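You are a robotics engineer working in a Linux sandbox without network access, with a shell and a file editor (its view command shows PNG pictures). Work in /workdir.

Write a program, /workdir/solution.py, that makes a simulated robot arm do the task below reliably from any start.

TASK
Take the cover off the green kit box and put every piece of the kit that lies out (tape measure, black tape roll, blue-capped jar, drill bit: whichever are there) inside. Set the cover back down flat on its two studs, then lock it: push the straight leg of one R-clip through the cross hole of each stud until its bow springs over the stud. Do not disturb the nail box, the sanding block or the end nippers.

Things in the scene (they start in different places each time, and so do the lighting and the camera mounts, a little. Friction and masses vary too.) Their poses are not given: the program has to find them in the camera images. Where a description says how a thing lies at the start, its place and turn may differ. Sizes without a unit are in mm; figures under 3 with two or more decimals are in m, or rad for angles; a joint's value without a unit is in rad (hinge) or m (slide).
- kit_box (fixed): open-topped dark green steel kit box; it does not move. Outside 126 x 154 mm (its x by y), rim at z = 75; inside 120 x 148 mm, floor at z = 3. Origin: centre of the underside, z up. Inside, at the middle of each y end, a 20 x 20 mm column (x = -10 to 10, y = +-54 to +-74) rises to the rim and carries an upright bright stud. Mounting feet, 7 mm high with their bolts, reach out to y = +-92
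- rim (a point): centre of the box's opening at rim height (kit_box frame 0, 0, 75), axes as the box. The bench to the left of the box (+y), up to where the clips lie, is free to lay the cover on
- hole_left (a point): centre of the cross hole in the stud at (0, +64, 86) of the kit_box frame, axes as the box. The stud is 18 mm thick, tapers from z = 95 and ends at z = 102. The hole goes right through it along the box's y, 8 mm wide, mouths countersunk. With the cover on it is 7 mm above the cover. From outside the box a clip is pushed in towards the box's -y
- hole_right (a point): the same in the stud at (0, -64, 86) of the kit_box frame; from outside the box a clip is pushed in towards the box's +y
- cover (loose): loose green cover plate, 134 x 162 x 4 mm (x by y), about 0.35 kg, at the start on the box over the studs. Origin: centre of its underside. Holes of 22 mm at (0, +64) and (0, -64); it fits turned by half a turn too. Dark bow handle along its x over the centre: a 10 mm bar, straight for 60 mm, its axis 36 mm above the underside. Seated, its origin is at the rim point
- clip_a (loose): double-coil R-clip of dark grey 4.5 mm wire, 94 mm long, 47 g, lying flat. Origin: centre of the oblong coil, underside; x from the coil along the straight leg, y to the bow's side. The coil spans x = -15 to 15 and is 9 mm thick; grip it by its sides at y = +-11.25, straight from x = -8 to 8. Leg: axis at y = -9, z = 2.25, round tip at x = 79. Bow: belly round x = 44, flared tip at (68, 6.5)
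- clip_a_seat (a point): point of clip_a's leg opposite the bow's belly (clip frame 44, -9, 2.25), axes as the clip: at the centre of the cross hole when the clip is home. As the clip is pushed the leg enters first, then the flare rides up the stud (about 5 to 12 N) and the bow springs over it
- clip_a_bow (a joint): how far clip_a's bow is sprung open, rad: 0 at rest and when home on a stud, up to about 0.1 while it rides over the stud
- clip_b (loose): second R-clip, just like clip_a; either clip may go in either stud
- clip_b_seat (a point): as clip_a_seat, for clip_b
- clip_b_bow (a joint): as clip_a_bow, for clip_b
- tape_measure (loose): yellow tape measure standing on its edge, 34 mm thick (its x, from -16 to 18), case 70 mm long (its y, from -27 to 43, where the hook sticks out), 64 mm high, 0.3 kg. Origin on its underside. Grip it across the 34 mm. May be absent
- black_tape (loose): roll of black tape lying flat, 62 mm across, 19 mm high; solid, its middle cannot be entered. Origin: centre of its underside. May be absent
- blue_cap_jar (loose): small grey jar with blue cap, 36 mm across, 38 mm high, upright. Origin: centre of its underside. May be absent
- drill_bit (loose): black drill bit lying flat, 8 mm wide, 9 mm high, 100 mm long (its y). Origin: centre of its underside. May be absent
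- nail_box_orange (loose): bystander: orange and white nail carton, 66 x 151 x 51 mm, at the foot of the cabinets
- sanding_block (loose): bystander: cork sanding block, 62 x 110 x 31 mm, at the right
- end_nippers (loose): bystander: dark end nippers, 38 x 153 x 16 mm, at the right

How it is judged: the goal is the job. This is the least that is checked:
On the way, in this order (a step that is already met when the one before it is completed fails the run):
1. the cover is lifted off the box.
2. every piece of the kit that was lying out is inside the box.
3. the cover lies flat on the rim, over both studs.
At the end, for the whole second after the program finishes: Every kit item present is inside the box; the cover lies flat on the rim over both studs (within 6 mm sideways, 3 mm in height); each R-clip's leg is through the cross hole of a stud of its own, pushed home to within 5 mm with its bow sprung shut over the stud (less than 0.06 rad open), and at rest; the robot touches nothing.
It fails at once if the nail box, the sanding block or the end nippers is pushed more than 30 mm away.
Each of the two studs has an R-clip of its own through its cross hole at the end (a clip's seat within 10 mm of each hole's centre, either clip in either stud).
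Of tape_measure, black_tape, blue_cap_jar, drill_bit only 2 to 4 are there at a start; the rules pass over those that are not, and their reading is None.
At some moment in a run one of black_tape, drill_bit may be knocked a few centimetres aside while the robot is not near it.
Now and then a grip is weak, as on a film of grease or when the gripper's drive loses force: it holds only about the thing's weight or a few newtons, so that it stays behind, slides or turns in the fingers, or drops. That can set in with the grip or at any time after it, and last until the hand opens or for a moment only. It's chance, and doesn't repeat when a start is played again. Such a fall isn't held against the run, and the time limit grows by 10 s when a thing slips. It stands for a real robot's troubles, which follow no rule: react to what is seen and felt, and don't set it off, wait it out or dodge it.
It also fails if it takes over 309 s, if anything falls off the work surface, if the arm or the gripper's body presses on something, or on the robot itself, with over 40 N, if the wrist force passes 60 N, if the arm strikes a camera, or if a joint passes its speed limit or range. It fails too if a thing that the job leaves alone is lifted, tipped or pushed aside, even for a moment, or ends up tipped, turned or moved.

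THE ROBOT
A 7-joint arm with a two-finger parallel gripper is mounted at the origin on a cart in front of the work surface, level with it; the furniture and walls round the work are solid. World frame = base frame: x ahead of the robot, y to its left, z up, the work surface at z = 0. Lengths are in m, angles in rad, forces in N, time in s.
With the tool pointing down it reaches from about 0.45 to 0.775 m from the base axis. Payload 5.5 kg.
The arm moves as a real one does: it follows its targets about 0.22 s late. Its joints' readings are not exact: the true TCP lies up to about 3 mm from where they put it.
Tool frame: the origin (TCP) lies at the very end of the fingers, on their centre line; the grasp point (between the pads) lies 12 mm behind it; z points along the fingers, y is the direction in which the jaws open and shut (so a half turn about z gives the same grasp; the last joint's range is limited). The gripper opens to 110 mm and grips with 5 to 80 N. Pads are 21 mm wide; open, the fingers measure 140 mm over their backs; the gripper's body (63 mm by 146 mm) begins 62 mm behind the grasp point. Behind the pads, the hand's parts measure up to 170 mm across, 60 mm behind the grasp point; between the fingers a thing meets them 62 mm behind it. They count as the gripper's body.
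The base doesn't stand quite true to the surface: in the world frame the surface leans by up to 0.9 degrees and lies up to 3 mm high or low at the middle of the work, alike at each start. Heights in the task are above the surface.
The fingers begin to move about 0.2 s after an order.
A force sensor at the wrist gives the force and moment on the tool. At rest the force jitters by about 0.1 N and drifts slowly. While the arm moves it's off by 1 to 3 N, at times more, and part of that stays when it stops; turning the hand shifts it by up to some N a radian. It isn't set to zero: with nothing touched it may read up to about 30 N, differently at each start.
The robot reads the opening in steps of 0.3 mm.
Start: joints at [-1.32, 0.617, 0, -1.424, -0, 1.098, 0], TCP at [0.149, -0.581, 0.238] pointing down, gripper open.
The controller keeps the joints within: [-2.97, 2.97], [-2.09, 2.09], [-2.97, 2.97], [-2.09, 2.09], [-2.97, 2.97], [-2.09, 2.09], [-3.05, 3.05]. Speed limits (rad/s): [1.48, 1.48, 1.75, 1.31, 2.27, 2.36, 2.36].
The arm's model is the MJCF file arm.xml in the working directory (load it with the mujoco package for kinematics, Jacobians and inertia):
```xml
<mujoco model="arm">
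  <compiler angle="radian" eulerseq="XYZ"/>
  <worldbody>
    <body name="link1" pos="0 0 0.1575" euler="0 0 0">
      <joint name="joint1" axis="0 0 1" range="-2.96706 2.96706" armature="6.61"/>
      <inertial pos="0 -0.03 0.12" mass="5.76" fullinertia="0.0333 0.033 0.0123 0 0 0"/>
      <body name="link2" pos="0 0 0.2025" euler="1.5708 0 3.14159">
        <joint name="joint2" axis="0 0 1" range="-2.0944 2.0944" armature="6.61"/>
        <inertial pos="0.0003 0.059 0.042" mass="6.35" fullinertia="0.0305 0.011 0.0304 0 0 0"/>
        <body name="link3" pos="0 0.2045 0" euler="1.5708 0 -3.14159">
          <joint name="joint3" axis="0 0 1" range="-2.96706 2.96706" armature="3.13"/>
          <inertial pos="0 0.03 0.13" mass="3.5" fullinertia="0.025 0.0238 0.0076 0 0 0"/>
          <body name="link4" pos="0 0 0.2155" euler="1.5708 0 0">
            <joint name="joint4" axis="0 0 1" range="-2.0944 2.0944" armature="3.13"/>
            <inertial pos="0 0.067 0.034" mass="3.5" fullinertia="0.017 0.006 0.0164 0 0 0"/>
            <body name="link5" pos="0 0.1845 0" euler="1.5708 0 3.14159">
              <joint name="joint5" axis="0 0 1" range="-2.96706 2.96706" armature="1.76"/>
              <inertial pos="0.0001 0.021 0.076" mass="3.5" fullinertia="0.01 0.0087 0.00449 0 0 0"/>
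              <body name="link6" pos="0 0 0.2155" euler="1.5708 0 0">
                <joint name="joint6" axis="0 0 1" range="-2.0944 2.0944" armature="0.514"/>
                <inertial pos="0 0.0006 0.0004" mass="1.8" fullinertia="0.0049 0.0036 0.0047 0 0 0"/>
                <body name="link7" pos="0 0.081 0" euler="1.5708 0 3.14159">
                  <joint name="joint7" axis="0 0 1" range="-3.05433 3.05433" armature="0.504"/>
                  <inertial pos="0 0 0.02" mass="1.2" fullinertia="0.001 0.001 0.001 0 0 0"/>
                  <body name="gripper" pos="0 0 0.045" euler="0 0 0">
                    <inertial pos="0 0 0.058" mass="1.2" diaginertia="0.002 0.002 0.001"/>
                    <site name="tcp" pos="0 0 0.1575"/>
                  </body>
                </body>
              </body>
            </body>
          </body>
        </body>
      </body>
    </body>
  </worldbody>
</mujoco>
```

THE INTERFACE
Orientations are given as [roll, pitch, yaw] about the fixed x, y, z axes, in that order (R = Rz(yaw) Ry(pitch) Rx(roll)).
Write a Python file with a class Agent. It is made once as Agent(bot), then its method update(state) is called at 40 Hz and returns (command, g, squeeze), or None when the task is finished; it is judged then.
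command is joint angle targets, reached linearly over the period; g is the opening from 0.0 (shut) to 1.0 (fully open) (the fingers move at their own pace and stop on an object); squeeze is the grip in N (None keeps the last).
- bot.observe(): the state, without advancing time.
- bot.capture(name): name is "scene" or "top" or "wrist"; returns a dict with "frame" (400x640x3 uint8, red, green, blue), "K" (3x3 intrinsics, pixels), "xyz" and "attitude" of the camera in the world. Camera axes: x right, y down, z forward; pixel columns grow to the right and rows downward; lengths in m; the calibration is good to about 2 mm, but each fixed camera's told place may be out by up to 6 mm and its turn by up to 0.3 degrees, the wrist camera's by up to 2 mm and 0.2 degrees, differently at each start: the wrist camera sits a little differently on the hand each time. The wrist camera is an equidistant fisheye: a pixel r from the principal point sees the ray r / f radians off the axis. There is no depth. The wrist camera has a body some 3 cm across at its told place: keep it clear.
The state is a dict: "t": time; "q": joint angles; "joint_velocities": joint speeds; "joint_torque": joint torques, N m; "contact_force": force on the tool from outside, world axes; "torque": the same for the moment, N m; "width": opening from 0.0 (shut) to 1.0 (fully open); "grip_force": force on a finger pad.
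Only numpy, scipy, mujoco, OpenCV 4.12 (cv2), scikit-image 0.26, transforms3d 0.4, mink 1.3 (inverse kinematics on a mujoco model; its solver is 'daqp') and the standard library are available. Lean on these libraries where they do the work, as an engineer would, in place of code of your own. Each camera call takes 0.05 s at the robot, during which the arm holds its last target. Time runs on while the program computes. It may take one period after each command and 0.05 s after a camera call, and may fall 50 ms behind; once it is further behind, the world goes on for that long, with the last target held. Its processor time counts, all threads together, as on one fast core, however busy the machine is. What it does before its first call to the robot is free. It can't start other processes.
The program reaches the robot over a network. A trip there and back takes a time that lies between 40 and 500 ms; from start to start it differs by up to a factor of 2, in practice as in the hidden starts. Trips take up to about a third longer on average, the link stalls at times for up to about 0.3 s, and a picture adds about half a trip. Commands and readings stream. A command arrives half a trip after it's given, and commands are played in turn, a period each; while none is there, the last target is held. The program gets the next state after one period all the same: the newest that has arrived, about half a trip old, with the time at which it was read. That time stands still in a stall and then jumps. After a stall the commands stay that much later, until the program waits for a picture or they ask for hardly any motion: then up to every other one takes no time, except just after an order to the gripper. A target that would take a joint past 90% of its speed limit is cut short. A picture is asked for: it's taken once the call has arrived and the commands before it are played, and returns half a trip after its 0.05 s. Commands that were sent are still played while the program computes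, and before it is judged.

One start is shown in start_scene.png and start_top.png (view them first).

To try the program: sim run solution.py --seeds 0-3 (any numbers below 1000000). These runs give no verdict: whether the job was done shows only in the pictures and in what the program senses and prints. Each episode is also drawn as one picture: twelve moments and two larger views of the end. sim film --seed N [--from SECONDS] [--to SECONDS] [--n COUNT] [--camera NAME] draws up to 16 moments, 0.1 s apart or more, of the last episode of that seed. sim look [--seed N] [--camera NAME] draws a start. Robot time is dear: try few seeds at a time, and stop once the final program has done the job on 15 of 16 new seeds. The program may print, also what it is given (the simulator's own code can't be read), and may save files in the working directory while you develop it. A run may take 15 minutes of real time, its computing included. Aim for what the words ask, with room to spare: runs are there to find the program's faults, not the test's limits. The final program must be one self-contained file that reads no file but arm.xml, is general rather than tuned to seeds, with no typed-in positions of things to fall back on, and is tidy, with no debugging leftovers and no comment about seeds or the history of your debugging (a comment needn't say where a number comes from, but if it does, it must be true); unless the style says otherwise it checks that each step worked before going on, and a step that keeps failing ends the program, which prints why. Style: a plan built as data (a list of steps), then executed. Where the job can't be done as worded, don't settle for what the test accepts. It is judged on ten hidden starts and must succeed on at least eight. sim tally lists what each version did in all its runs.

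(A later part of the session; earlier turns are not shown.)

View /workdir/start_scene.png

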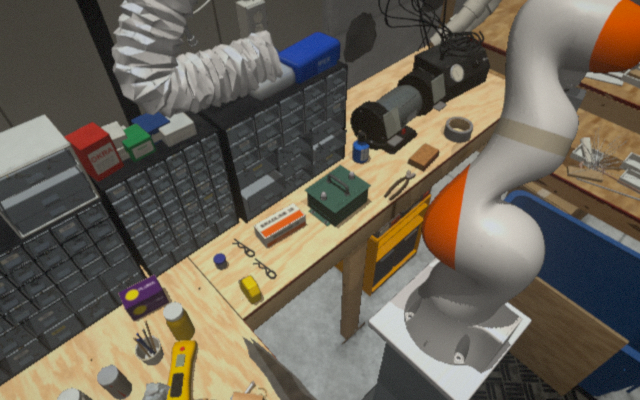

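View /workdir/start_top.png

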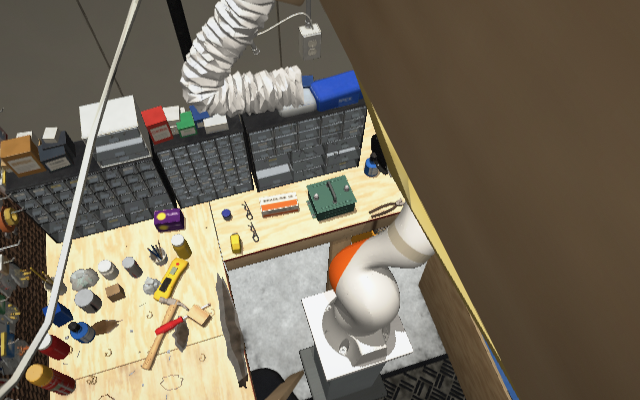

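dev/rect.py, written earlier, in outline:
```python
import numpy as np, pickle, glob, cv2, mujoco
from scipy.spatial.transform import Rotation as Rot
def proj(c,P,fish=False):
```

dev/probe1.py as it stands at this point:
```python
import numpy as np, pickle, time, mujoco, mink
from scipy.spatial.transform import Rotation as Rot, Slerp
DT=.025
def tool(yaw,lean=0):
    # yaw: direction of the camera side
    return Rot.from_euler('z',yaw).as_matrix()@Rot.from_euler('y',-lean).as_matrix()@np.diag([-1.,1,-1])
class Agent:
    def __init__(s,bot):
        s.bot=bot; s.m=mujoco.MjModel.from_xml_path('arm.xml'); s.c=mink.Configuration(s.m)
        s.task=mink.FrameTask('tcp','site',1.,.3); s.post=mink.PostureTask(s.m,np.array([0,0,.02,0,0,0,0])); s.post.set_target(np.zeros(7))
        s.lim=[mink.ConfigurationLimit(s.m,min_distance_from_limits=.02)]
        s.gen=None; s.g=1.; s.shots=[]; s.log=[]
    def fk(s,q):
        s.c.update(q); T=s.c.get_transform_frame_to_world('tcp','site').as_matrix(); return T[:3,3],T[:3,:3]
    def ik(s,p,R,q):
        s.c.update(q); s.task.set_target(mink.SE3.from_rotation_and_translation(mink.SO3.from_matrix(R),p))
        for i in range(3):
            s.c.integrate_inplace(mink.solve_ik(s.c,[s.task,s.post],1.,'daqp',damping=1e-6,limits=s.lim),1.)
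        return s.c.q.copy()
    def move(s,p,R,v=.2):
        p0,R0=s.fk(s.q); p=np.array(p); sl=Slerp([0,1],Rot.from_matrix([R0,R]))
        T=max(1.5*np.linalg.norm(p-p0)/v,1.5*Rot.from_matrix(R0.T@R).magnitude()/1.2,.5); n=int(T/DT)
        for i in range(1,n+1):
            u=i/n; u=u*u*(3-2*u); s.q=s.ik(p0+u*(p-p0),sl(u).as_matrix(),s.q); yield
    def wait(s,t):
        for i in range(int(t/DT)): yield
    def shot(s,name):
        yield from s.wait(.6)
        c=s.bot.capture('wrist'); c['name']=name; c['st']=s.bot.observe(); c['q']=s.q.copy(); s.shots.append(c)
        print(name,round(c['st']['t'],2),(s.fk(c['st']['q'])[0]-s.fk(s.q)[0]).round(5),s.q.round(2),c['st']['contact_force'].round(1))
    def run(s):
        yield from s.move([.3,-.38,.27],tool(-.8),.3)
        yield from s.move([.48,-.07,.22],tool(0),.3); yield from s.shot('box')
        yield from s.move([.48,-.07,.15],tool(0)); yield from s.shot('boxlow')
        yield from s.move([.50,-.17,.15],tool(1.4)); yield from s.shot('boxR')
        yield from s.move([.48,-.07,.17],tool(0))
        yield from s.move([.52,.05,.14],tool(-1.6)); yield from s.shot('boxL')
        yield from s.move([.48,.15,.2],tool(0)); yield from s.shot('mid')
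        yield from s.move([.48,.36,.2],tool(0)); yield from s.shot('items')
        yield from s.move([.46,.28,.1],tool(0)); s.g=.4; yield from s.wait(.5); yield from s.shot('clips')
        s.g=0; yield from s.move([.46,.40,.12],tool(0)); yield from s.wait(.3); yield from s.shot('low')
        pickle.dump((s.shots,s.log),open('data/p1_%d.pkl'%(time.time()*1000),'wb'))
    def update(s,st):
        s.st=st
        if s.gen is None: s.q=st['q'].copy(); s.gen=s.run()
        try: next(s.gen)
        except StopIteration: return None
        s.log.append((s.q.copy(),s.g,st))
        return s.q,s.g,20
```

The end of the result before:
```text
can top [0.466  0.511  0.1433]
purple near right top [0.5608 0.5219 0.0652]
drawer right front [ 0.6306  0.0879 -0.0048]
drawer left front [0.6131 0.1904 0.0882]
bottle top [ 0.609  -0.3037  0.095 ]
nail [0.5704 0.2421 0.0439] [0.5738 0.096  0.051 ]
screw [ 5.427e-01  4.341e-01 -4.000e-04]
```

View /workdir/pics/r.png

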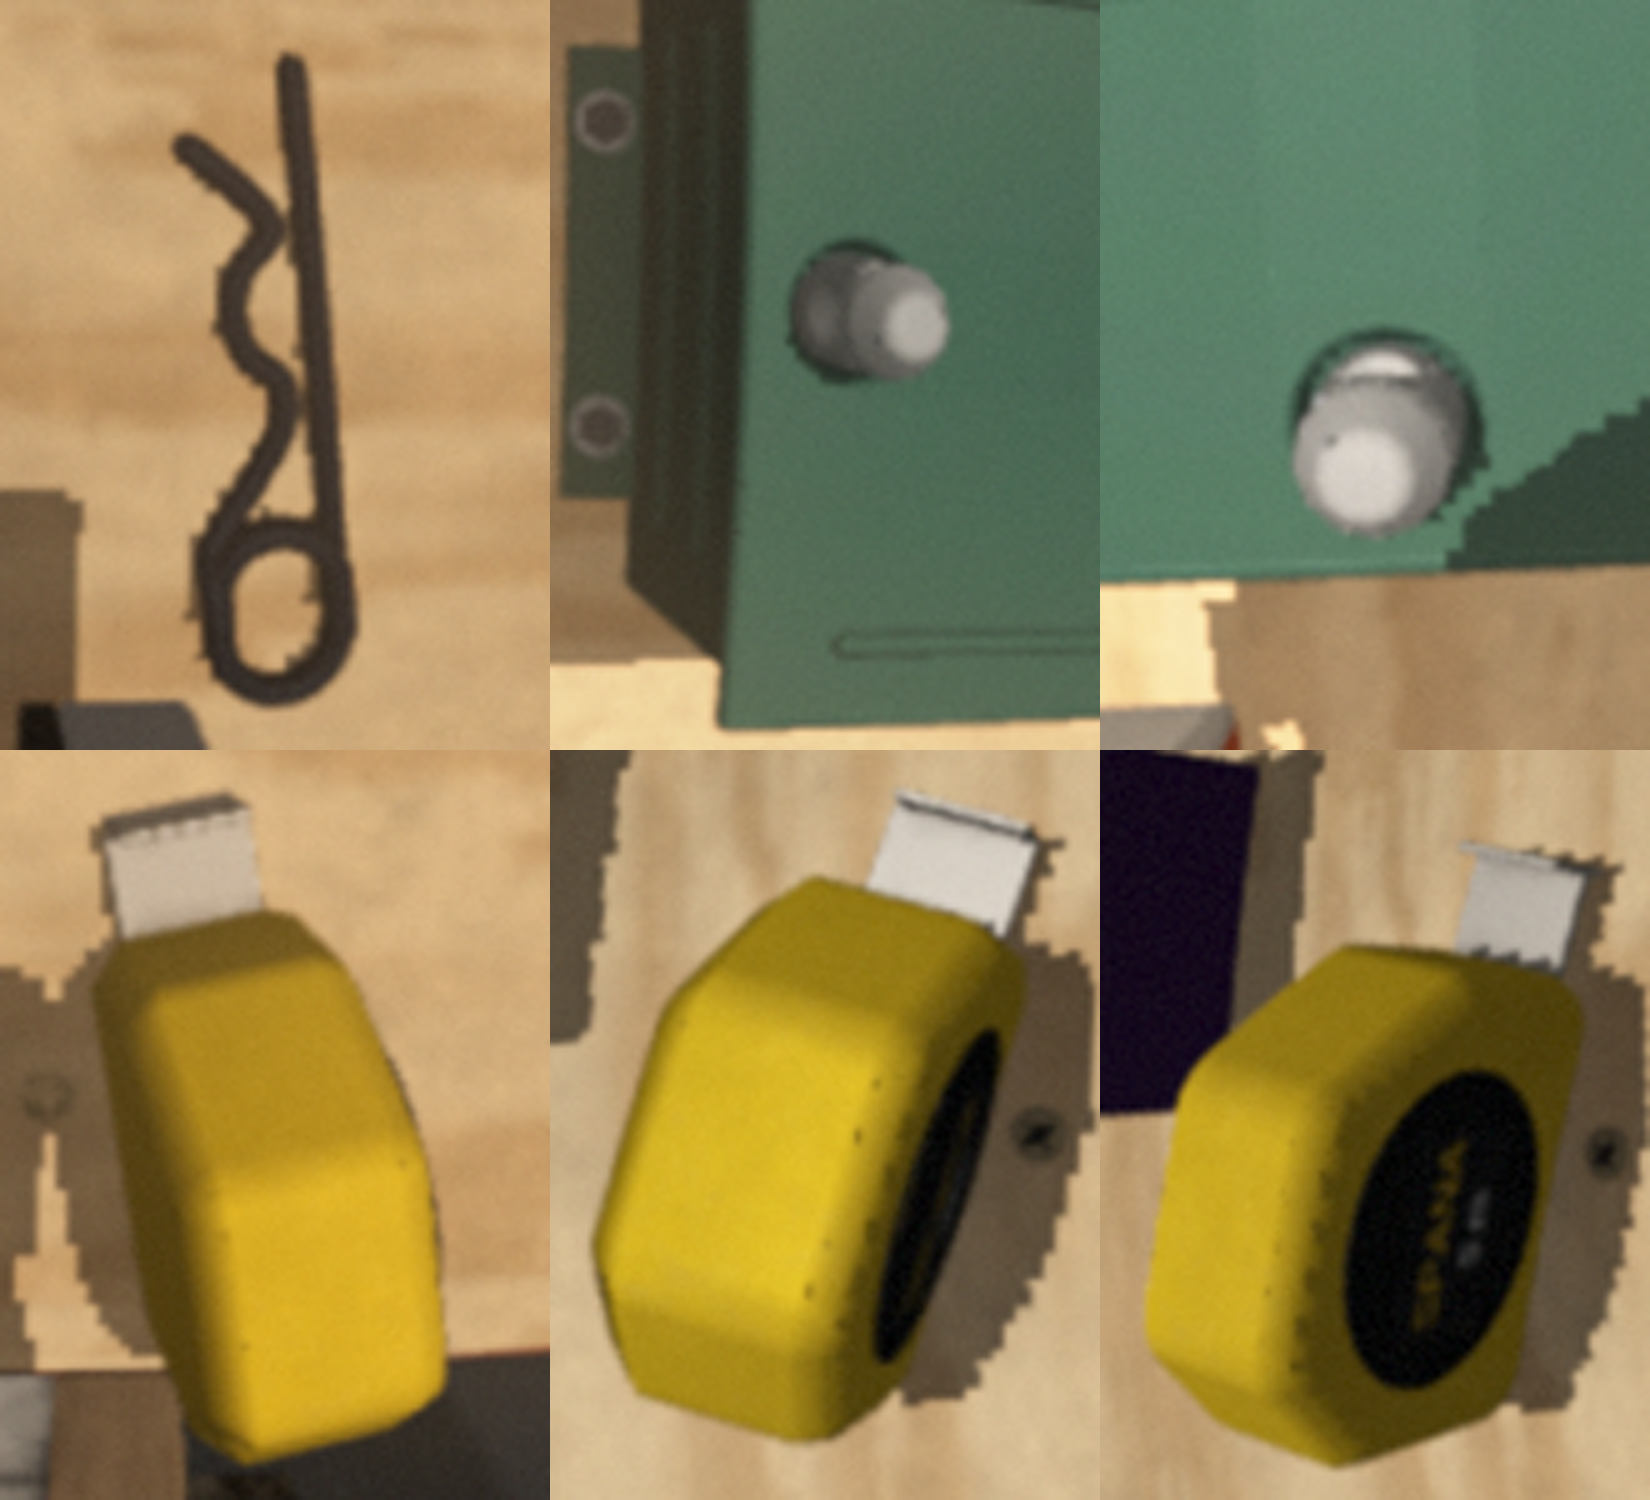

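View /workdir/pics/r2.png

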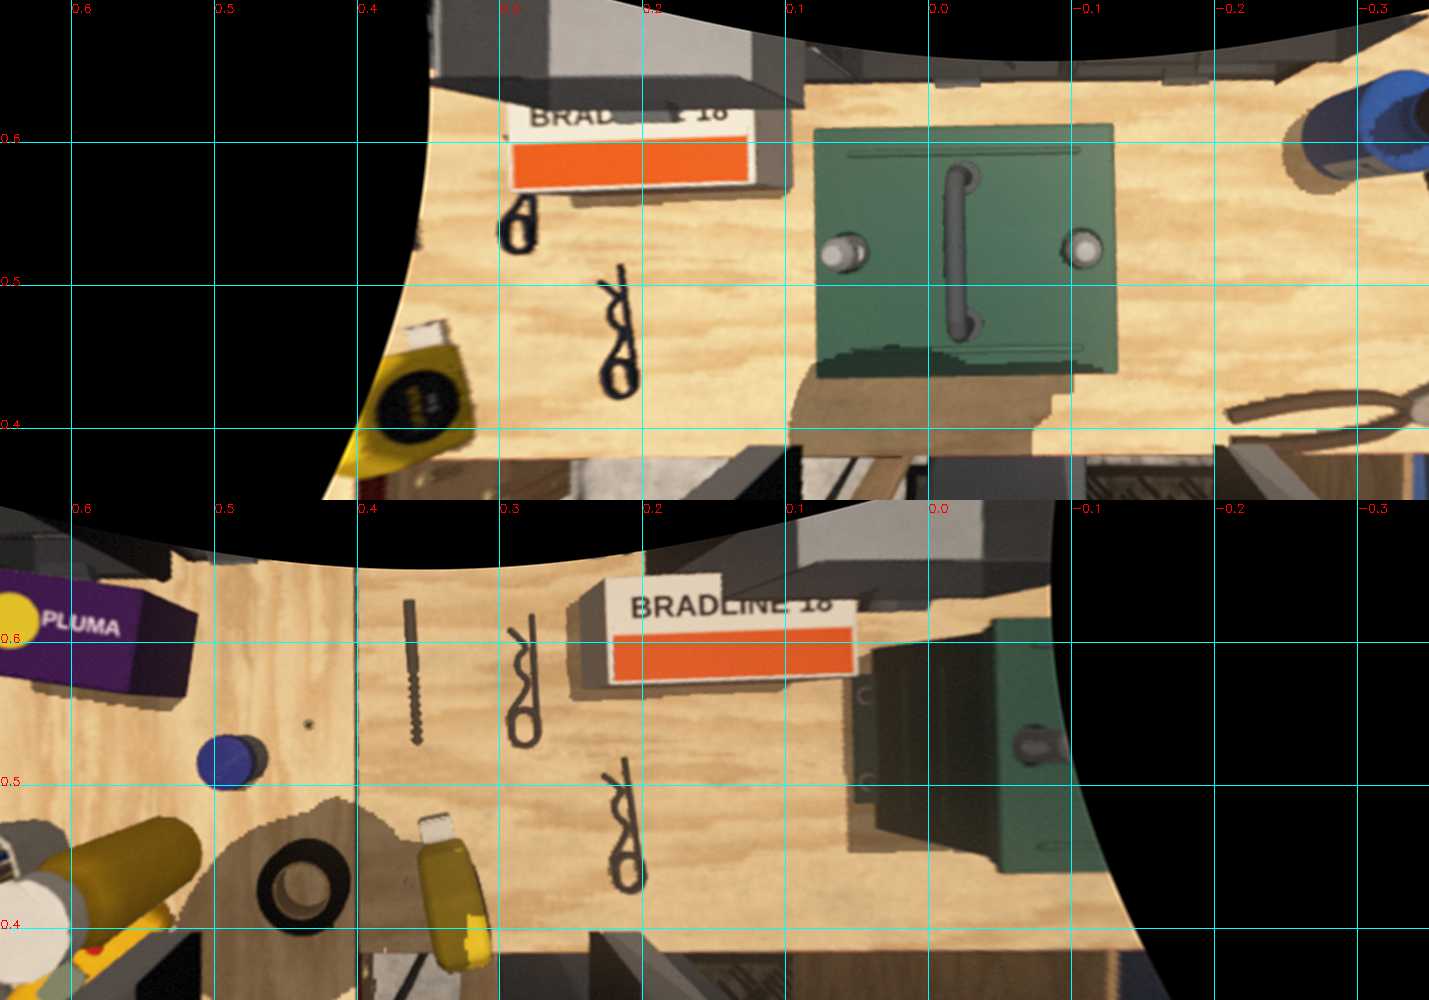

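```bash
cd /workdir; cat > dev/t.py <<'E'
import sys; sys.path.insert(0,'dev')
from rect import *
fs=sorted(glob.glob('data/p1_*')); S={c['name']:c for c in pickle.load(open(fs[1],'rb'))[0]}; S0={c['name']:c for c in pickle.load(open(fs[0],'rb'))[0]}
m=mujoco.MjModel.from_xml_path('arm.xml'); D=mujoco.MjData(m)
def intool(c,q):
    D.qpos[:]=q; mujoco.mj_forward(m,D); R=D.site_xmat[0].reshape(3,3); p=D.site_xpos[0]
    return dict(K=c['K'],frame=c['frame'],xyz=(c['xyz']-p)@R,attitude=Rot.from_matrix(R.T@Rot.from_euler('xyz',c['attitude']).as_matrix()).as_euler('xyz'))
for n,c in S.items(): t=intool(c,c['st']['q']); print(n,t['xyz'].round(5),t['attitude'].round(4),c['st']['width'])
# finger front faces rectified on plane x=-10.5mm
rows=[]
for f in sorted(glob.glob('data/p0_*')):
    d=pickle.load(open(f,'rb')); t=intool(d['wrist'],d['state']['q'])
    Z,Y=np.meshgrid(np.arange(.006,-.03,-.0002),np.r_[np.arange(.08,.04,-.0002),np.arange(-.04,-.08,-.0002)],indexing='ij')
    uv=proj(t,np.stack([0*Z-.0105,Y,Z],-1),True).astype('f4'); im=cv2.remap(t['frame'],uv[...,0],uv[...,1],cv2.INTER_CUBIC)[...,::-1].copy()
    im=(255*(im/255.)**.6).astype('u1')
    for c in(50,125,275,350): im[::3,c]=(0,0,255)
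    im[30,::3]=(0,0,255); rows.append(im)
cv2.imwrite('pics/r.png',np.vstack([np.hstack(rows[i:i+4]) for i in (0,4)]+[cv2.resize((255*(S['boxL']['frame'][230:350,100:500,::-1]/255.)**.6).astype('u1'),(np.hstack(rows[:4]).shape[1],480))]))
c=S['clips']; im=rect(c,.415,.525,.19,.24,.0001,z=.002,fish=True,grid=False); im2=rect(S['low'],.415,.525,.19,.24,.0001,z=.002,fish=True,grid=False)
print(c['xyz'])
cv2.imwrite('pics/r2.png',np.hstack([im,im2]))
E
python dev/t.py
```

View /workdir/pics/r.png

View /workdir/pics/r2.png

```text
box [-0.07289 -0.00732 -0.13784] [-2.8760e-01  2.0000e-04 -1.5708e+00] 0.9988235294117647
boxlow [-0.07294 -0.00723 -0.13793] [-2.877e-01  2.000e-04 -1.571e+00] 0.9988235294117647
boxR [-0.07296 -0.00725 -0.13783] [-2.8770e-01  2.0000e-04 -1.5706e+00] 0.9988235294117647
boxL [-0.07296 -0.00722 -0.13784] [-2.8760e-01  2.0000e-04 -1.5713e+00] 0.9988235294117647
mid [-0.07294 -0.00727 -0.13782] [-2.8760e-01  2.0000e-04 -1.5707e+00] 0.9988235294117647
items [-0.07294 -0.00727 -0.13783] [-2.876e-01  2.000e-04 -1.571e+00] 0.9988235294117647
clips [-0.07294 -0.00723 -0.13783] [-2.876e-01  2.000e-04 -1.571e+00] 0.39952941176470586
low [-0.07293 -0.00723 -0.13783] [-2.876e-01  2.000e-04 -1.571e+00] 0.0051221719457013575
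[0.5329364  0.27276896 0.23783355]
```

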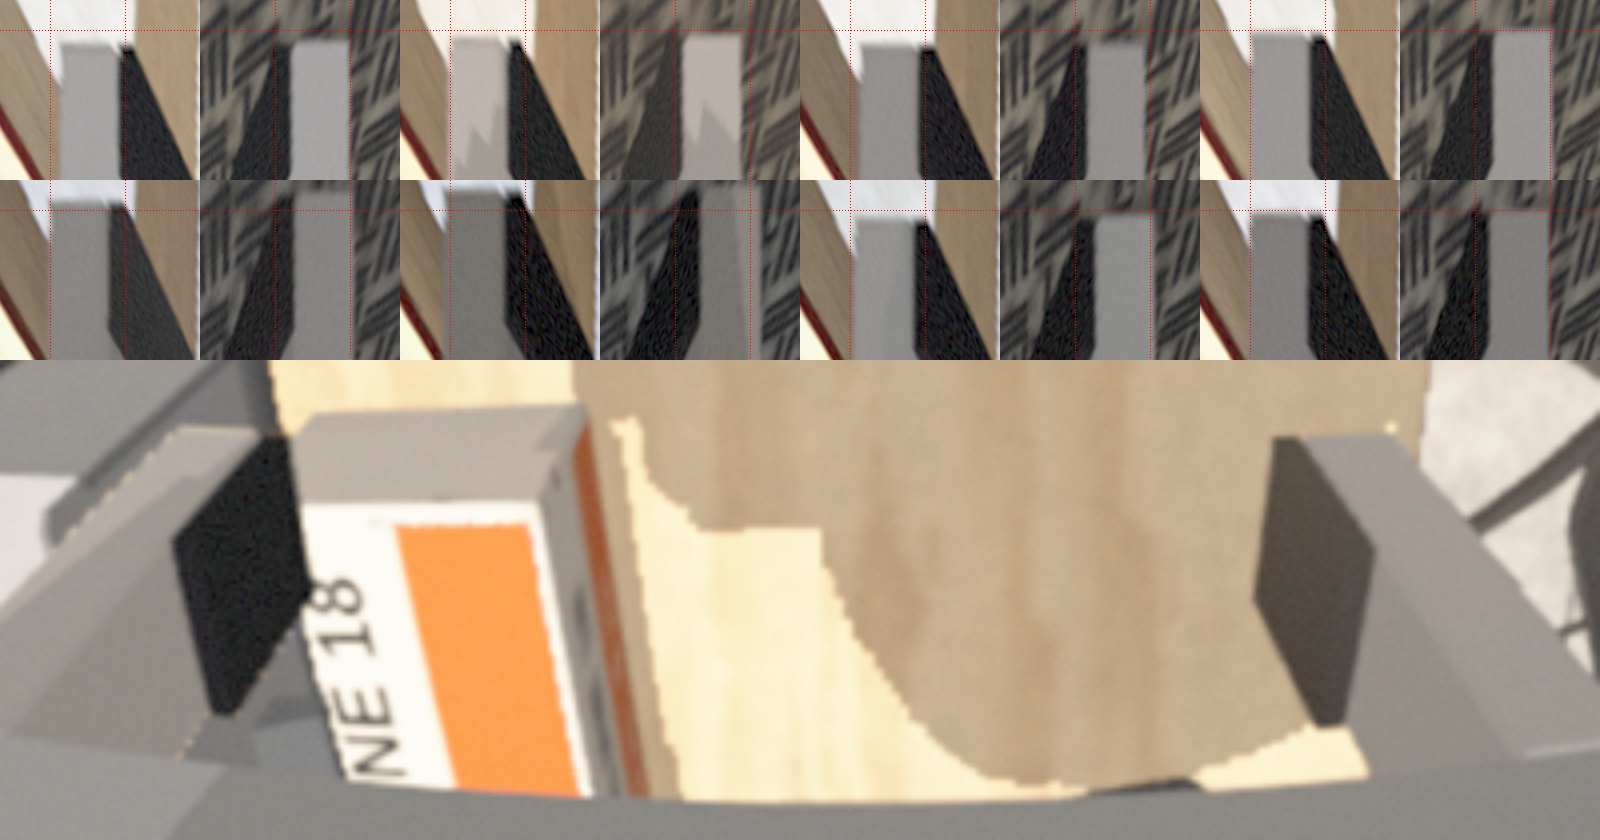

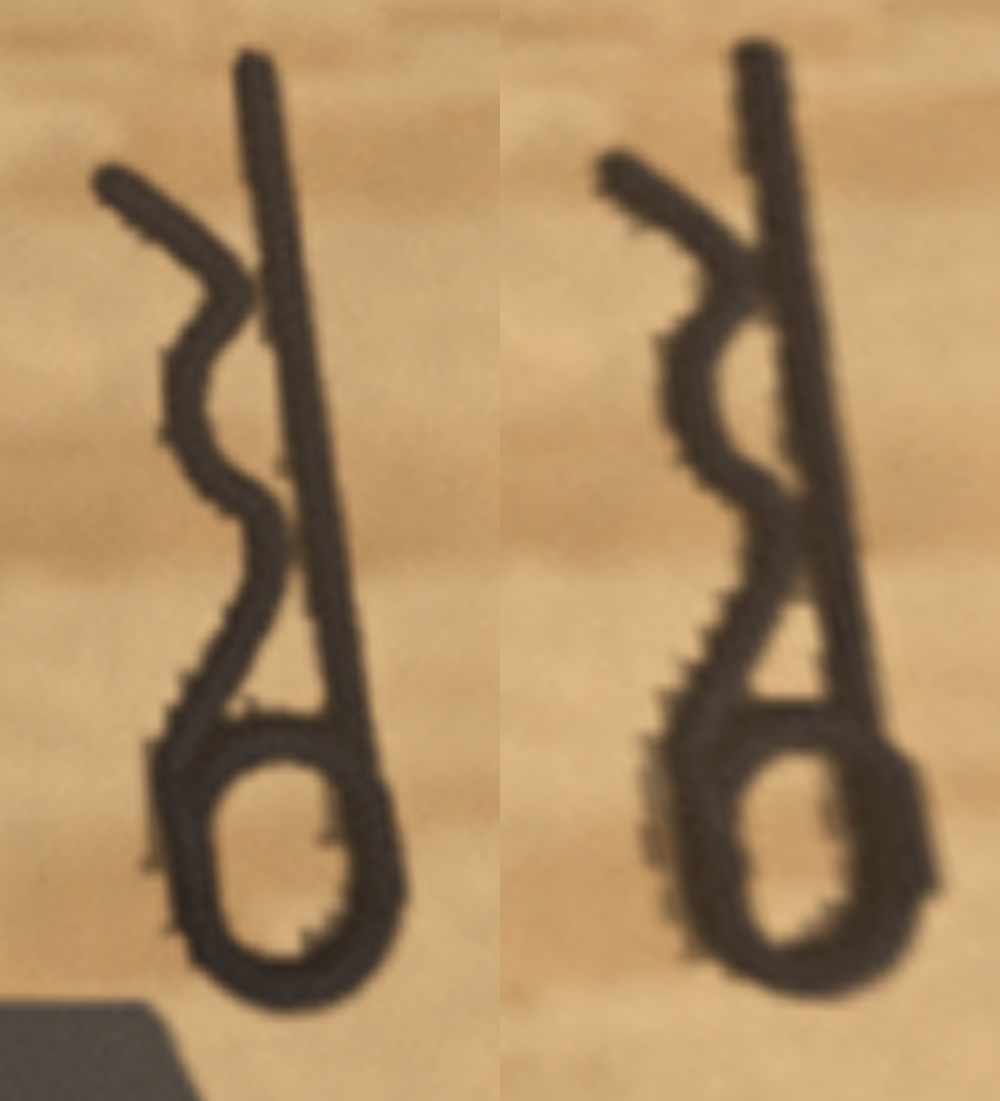

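```bash
cd /workdir; python - <<'E'
s=open('dev/probe1.py').read()
a=s.index("        yield from s.move([.48,-.07,.15]"); b=s.index("        pickle.dump")
s=s[:a]+"""        yield from s.move([.47,-.07,.17],tool(0)); yield from s.shot('boxlow')
        yield from s.move([.48,.15,.19],tool(0)); yield from s.shot('mid')
        yield from s.move([.48,.38,.19],tool(0)); yield from s.shot('items')
        yield from s.move([.46,.30,.11],tool(0)); yield from s.shot('clips')
        yield from s.move([.43,.40,.16],tool(0)); yield from s.shot('low')
"""+s[b:]
s=s.replace('p1_','p2_')
open('dev/probe2.py','w').write(s)
E
sim run dev/probe2.py --seeds 4-7 | grep -v '^    '
cat > dev/t.py <<'E'
import pickle,glob,cv2,numpy as np
rows=[]
for k,f in enumerate(sorted(glob.glob('data/p2_*'))):
    S,L=pickle.load(open(f,'rb')); ims=[c['frame'][...,::-1] for c in S]
    rows.append(np.hstack([ims[1],ims[2],ims[3]]))
cv2.imwrite('pics/r.png',np.vstack(rows))
E
python dev/t.py
```

View /workdir/pics/r.png

```text
seed 4: ran (15.03 s)
  peaks (forces smoothed over 0.04 s; joint_speed as a share of its limit): {'wrist_N': 1.65, 'joint_speed': 0.44}
  printed:
seed 5: ran (15.19 s)
  peaks (forces smoothed over 0.04 s; joint_speed as a share of its limit): {'wrist_N': 1.79, 'joint_speed': 0.44}
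  printed:
seed 6: ran (14.79 s)
  peaks (forces smoothed over 0.04 s; joint_speed as a share of its limit): {'wrist_N': 2.85, 'joint_speed': 0.44}
  printed:
seed 7: ran (15.24 s)
  peaks (forces smoothed over 0.04 s; joint_speed as a share of its limit): {'wrist_N': 1.68, 'joint_speed': 0.44}
  printed:
seed 4 drawn, picture: /workdir/pics/film_14_4.png
seed 5 drawn, picture: /workdir/pics/film_14_5.png
seed 6 drawn, picture: /workdir/pics/film_14_6.png
seed 7 drawn, picture: /workdir/pics/film_14_7.png
4 run
```

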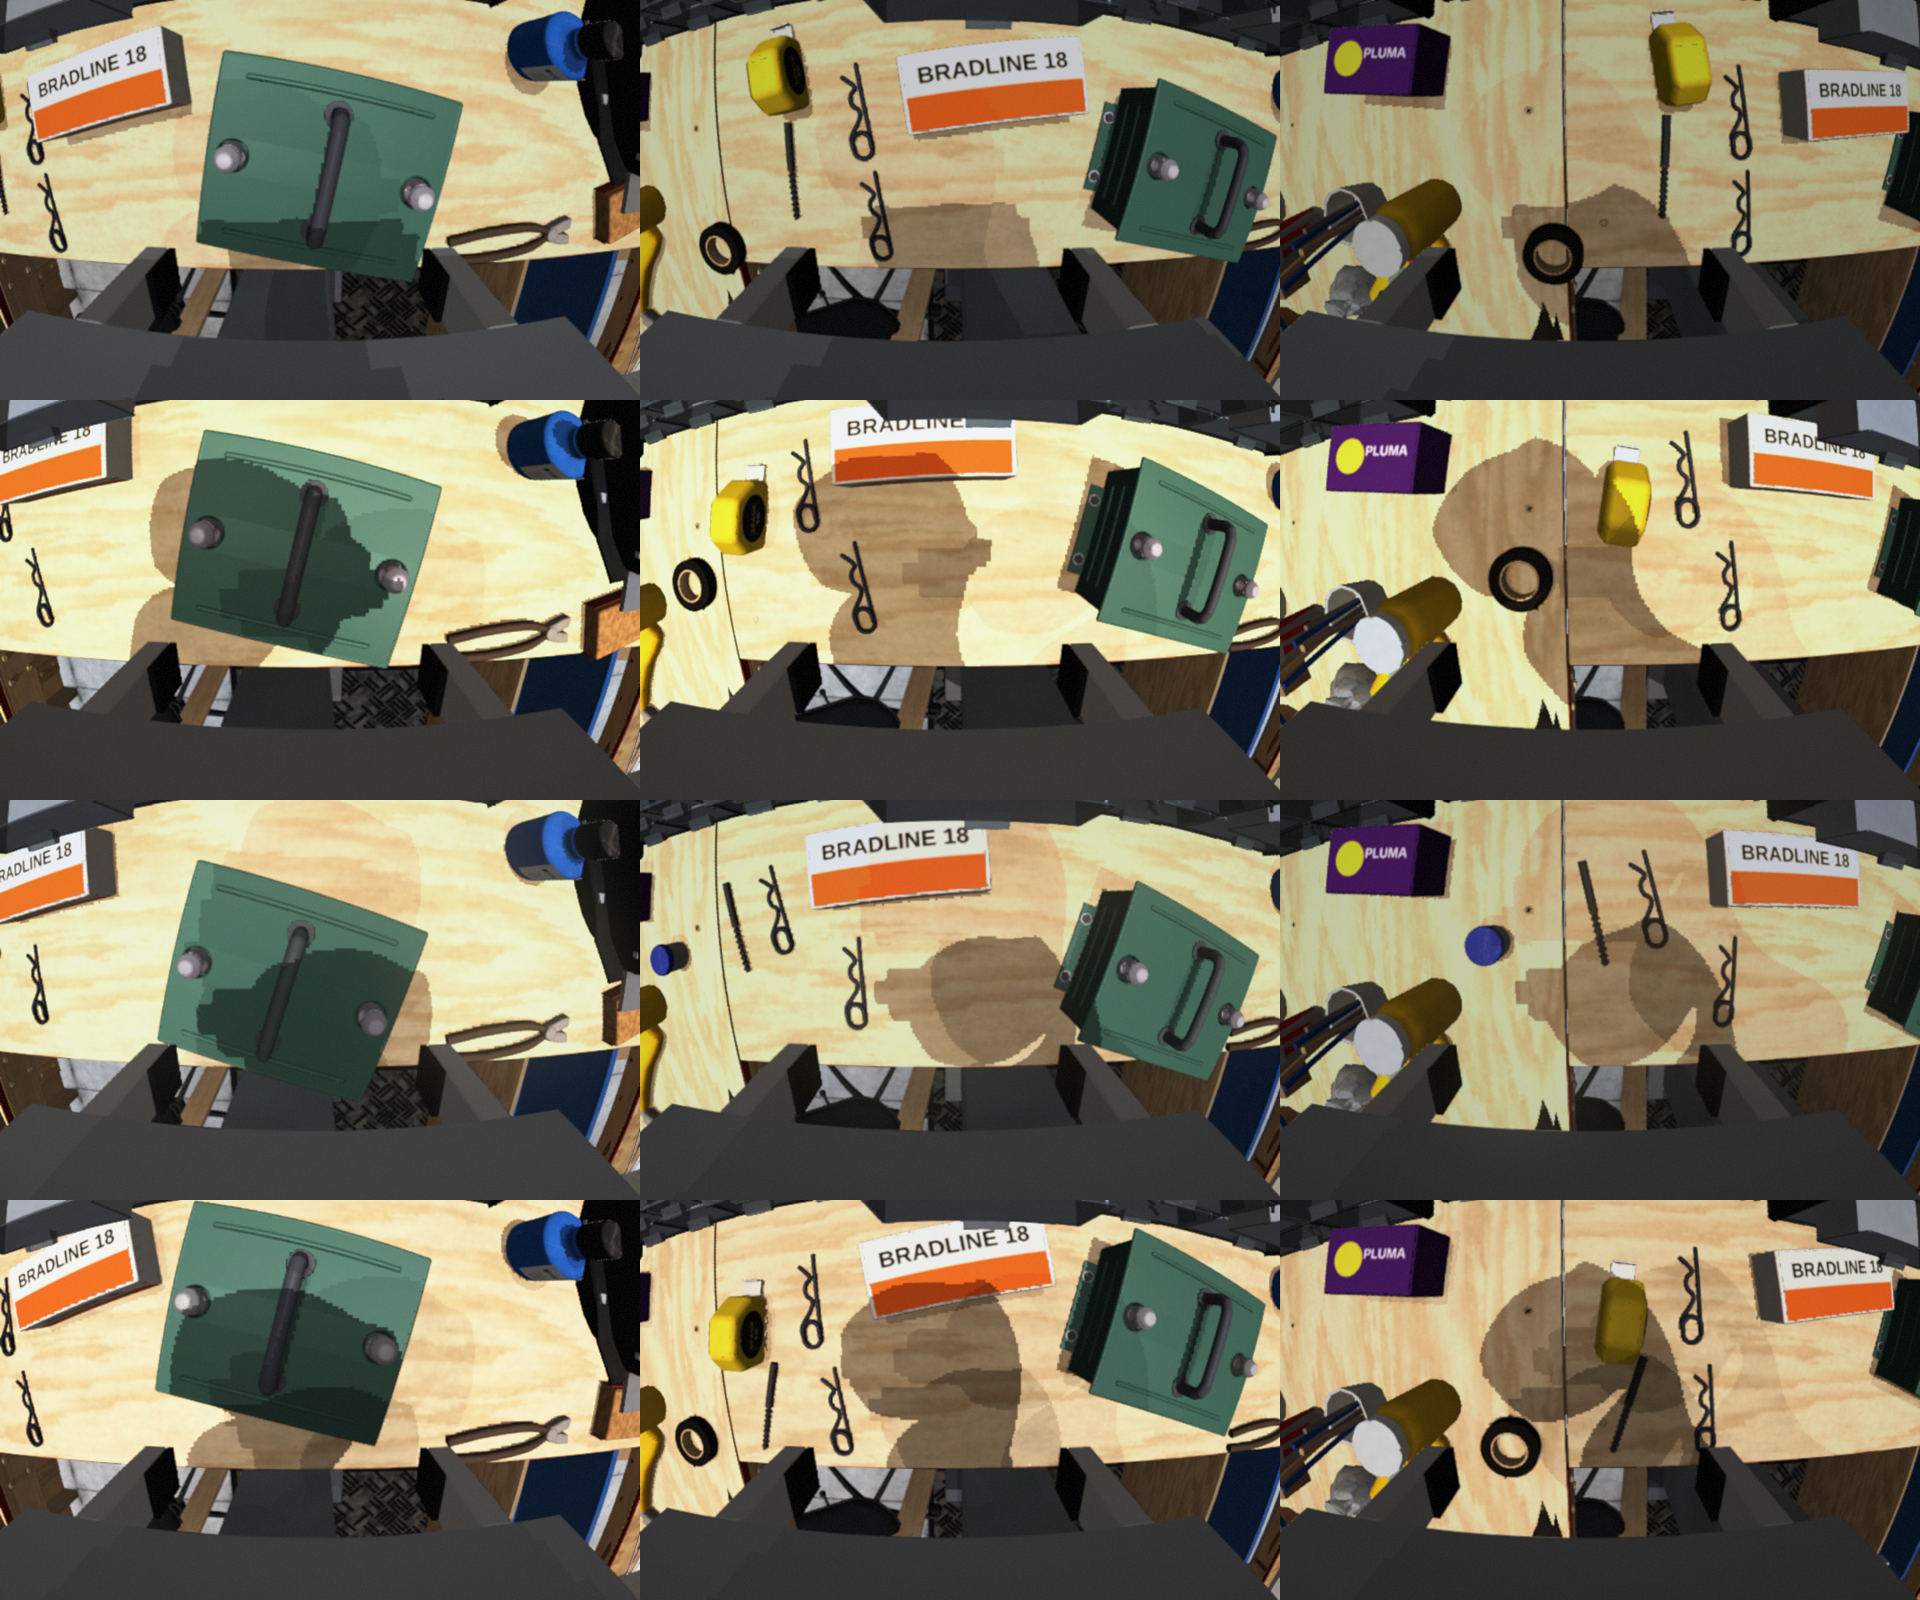

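```bash
cd /workdir; python -c "import matplotlib; print(matplotlib.__version__)"; cat > dev/plot.py <<'E'
import numpy as np, cv2
def plot(panels,fn,W=1500,H=220):
    out=[]
    for title,t,Y in panels:
        im=np.full((H,W,3),255,'u1'); Y=np.asarray(Y,float).reshape(len(t),-1); t=np.asarray(t)
        lo,hi=Y.min(),Y.max()+1e-9
        for v in np.linspace(lo,hi,6):
            y=int(H-10-(v-lo)/(hi-lo)*(H-25)); cv2.line(im,(0,y),(W,y),(220,)*3); cv2.putText(im,'%.4g'%v,(0,y),0,.4,(0,0,0))
        for v in np.linspace(t[0],t[-1],13):
            x=int(50+(v-t[0])/(t[-1]-t[0])*(W-60)); cv2.line(im,(x,0),(x,H),(220,)*3); cv2.putText(im,'%.1f'%v,(x,H-1),0,.4,(0,0,0))
        for k in range(Y.shape[1]):
            P=np.c_[50+(t-t[0])/(t[-1]-t[0])*(W-60),H-10-(Y[:,k]-lo)/(hi-lo)*(H-25)].astype('i4')
            cv2.polylines(im,[P],False,[(0,0,255),(0,160,0),(255,0,0),(0,0,0),(200,0,200),(0,180,180)][k%6],1,cv2.LINE_AA)
        cv2.putText(im,title,(70,12),0,.5,(0,0,0)); out.append(im)
    cv2.imwrite(fn,np.vstack(out))
E
cat > dev/t.py <<'E'
import sys; sys.path.insert(0,'dev')
from rect import *; from plot import plot
m=mujoco.MjModel.from_xml_path('arm.xml'); D=mujoco.MjData(m)
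def fk(q): D.qpos[:]=q; mujoco.mj_kinematics(m,D); return D.site_xpos[0].copy()
S,L=pickle.load(open(sorted(glob.glob('data/p1_*'))[0],'rb'))
t=[l[2]['t'] for l in L]; F=np.array([l[2]['contact_force'] for l in L]); M=np.array([l[2]['torque'] for l in L])
plot([('F',t,F-F[0]),('M',t,M-M[0]),('z',t,[(fk(l[0])[2],fk(l[2]['q'])[2]) for l in L]),('v',t,[l[2]['joint_velocities'][[0,1,3,5]] for l in L]),('w',t,[(l[1],l[2]['width']) for l in L])],'pics/r.png')
S={c['name']:c for c in S}
fs=sorted(glob.glob('data/p2_*')); A=[{c['name']:c for c in pickle.load(open(f,'rb'))[0]} for f in fs]
a=rect(A[2]['mid'],.53,.66,.08,.29,.0003,z=.051,fish=True,grid=False)
b=rect(A[1]['items'],.39,.52,.48,.69,.0003,z=.126,fish=True,grid=False)
c=rect(A[1]['low'],.39,.52,.48,.69,.0003,z=.126,fish=True,grid=False)
d=rect(S['low'],.39,.52,.48,.69,.0003,z=.126,fish=True,grid=False)
cv2.imwrite('pics/r2.png',np.vstack([np.hstack([a,b]),np.hstack([c,d])]))
E
python dev/t.py
```

View /workdir/pics/r.png

View /workdir/pics/r2.png

```text
Traceback (most recent call last):
  File "<string>", line 1, in <module>
    import matplotlib; print(matplotlib.__version__)
    ^^^^^^^^^^^^^^^^^
ModuleNotFoundError: No module named 'matplotlib'
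```

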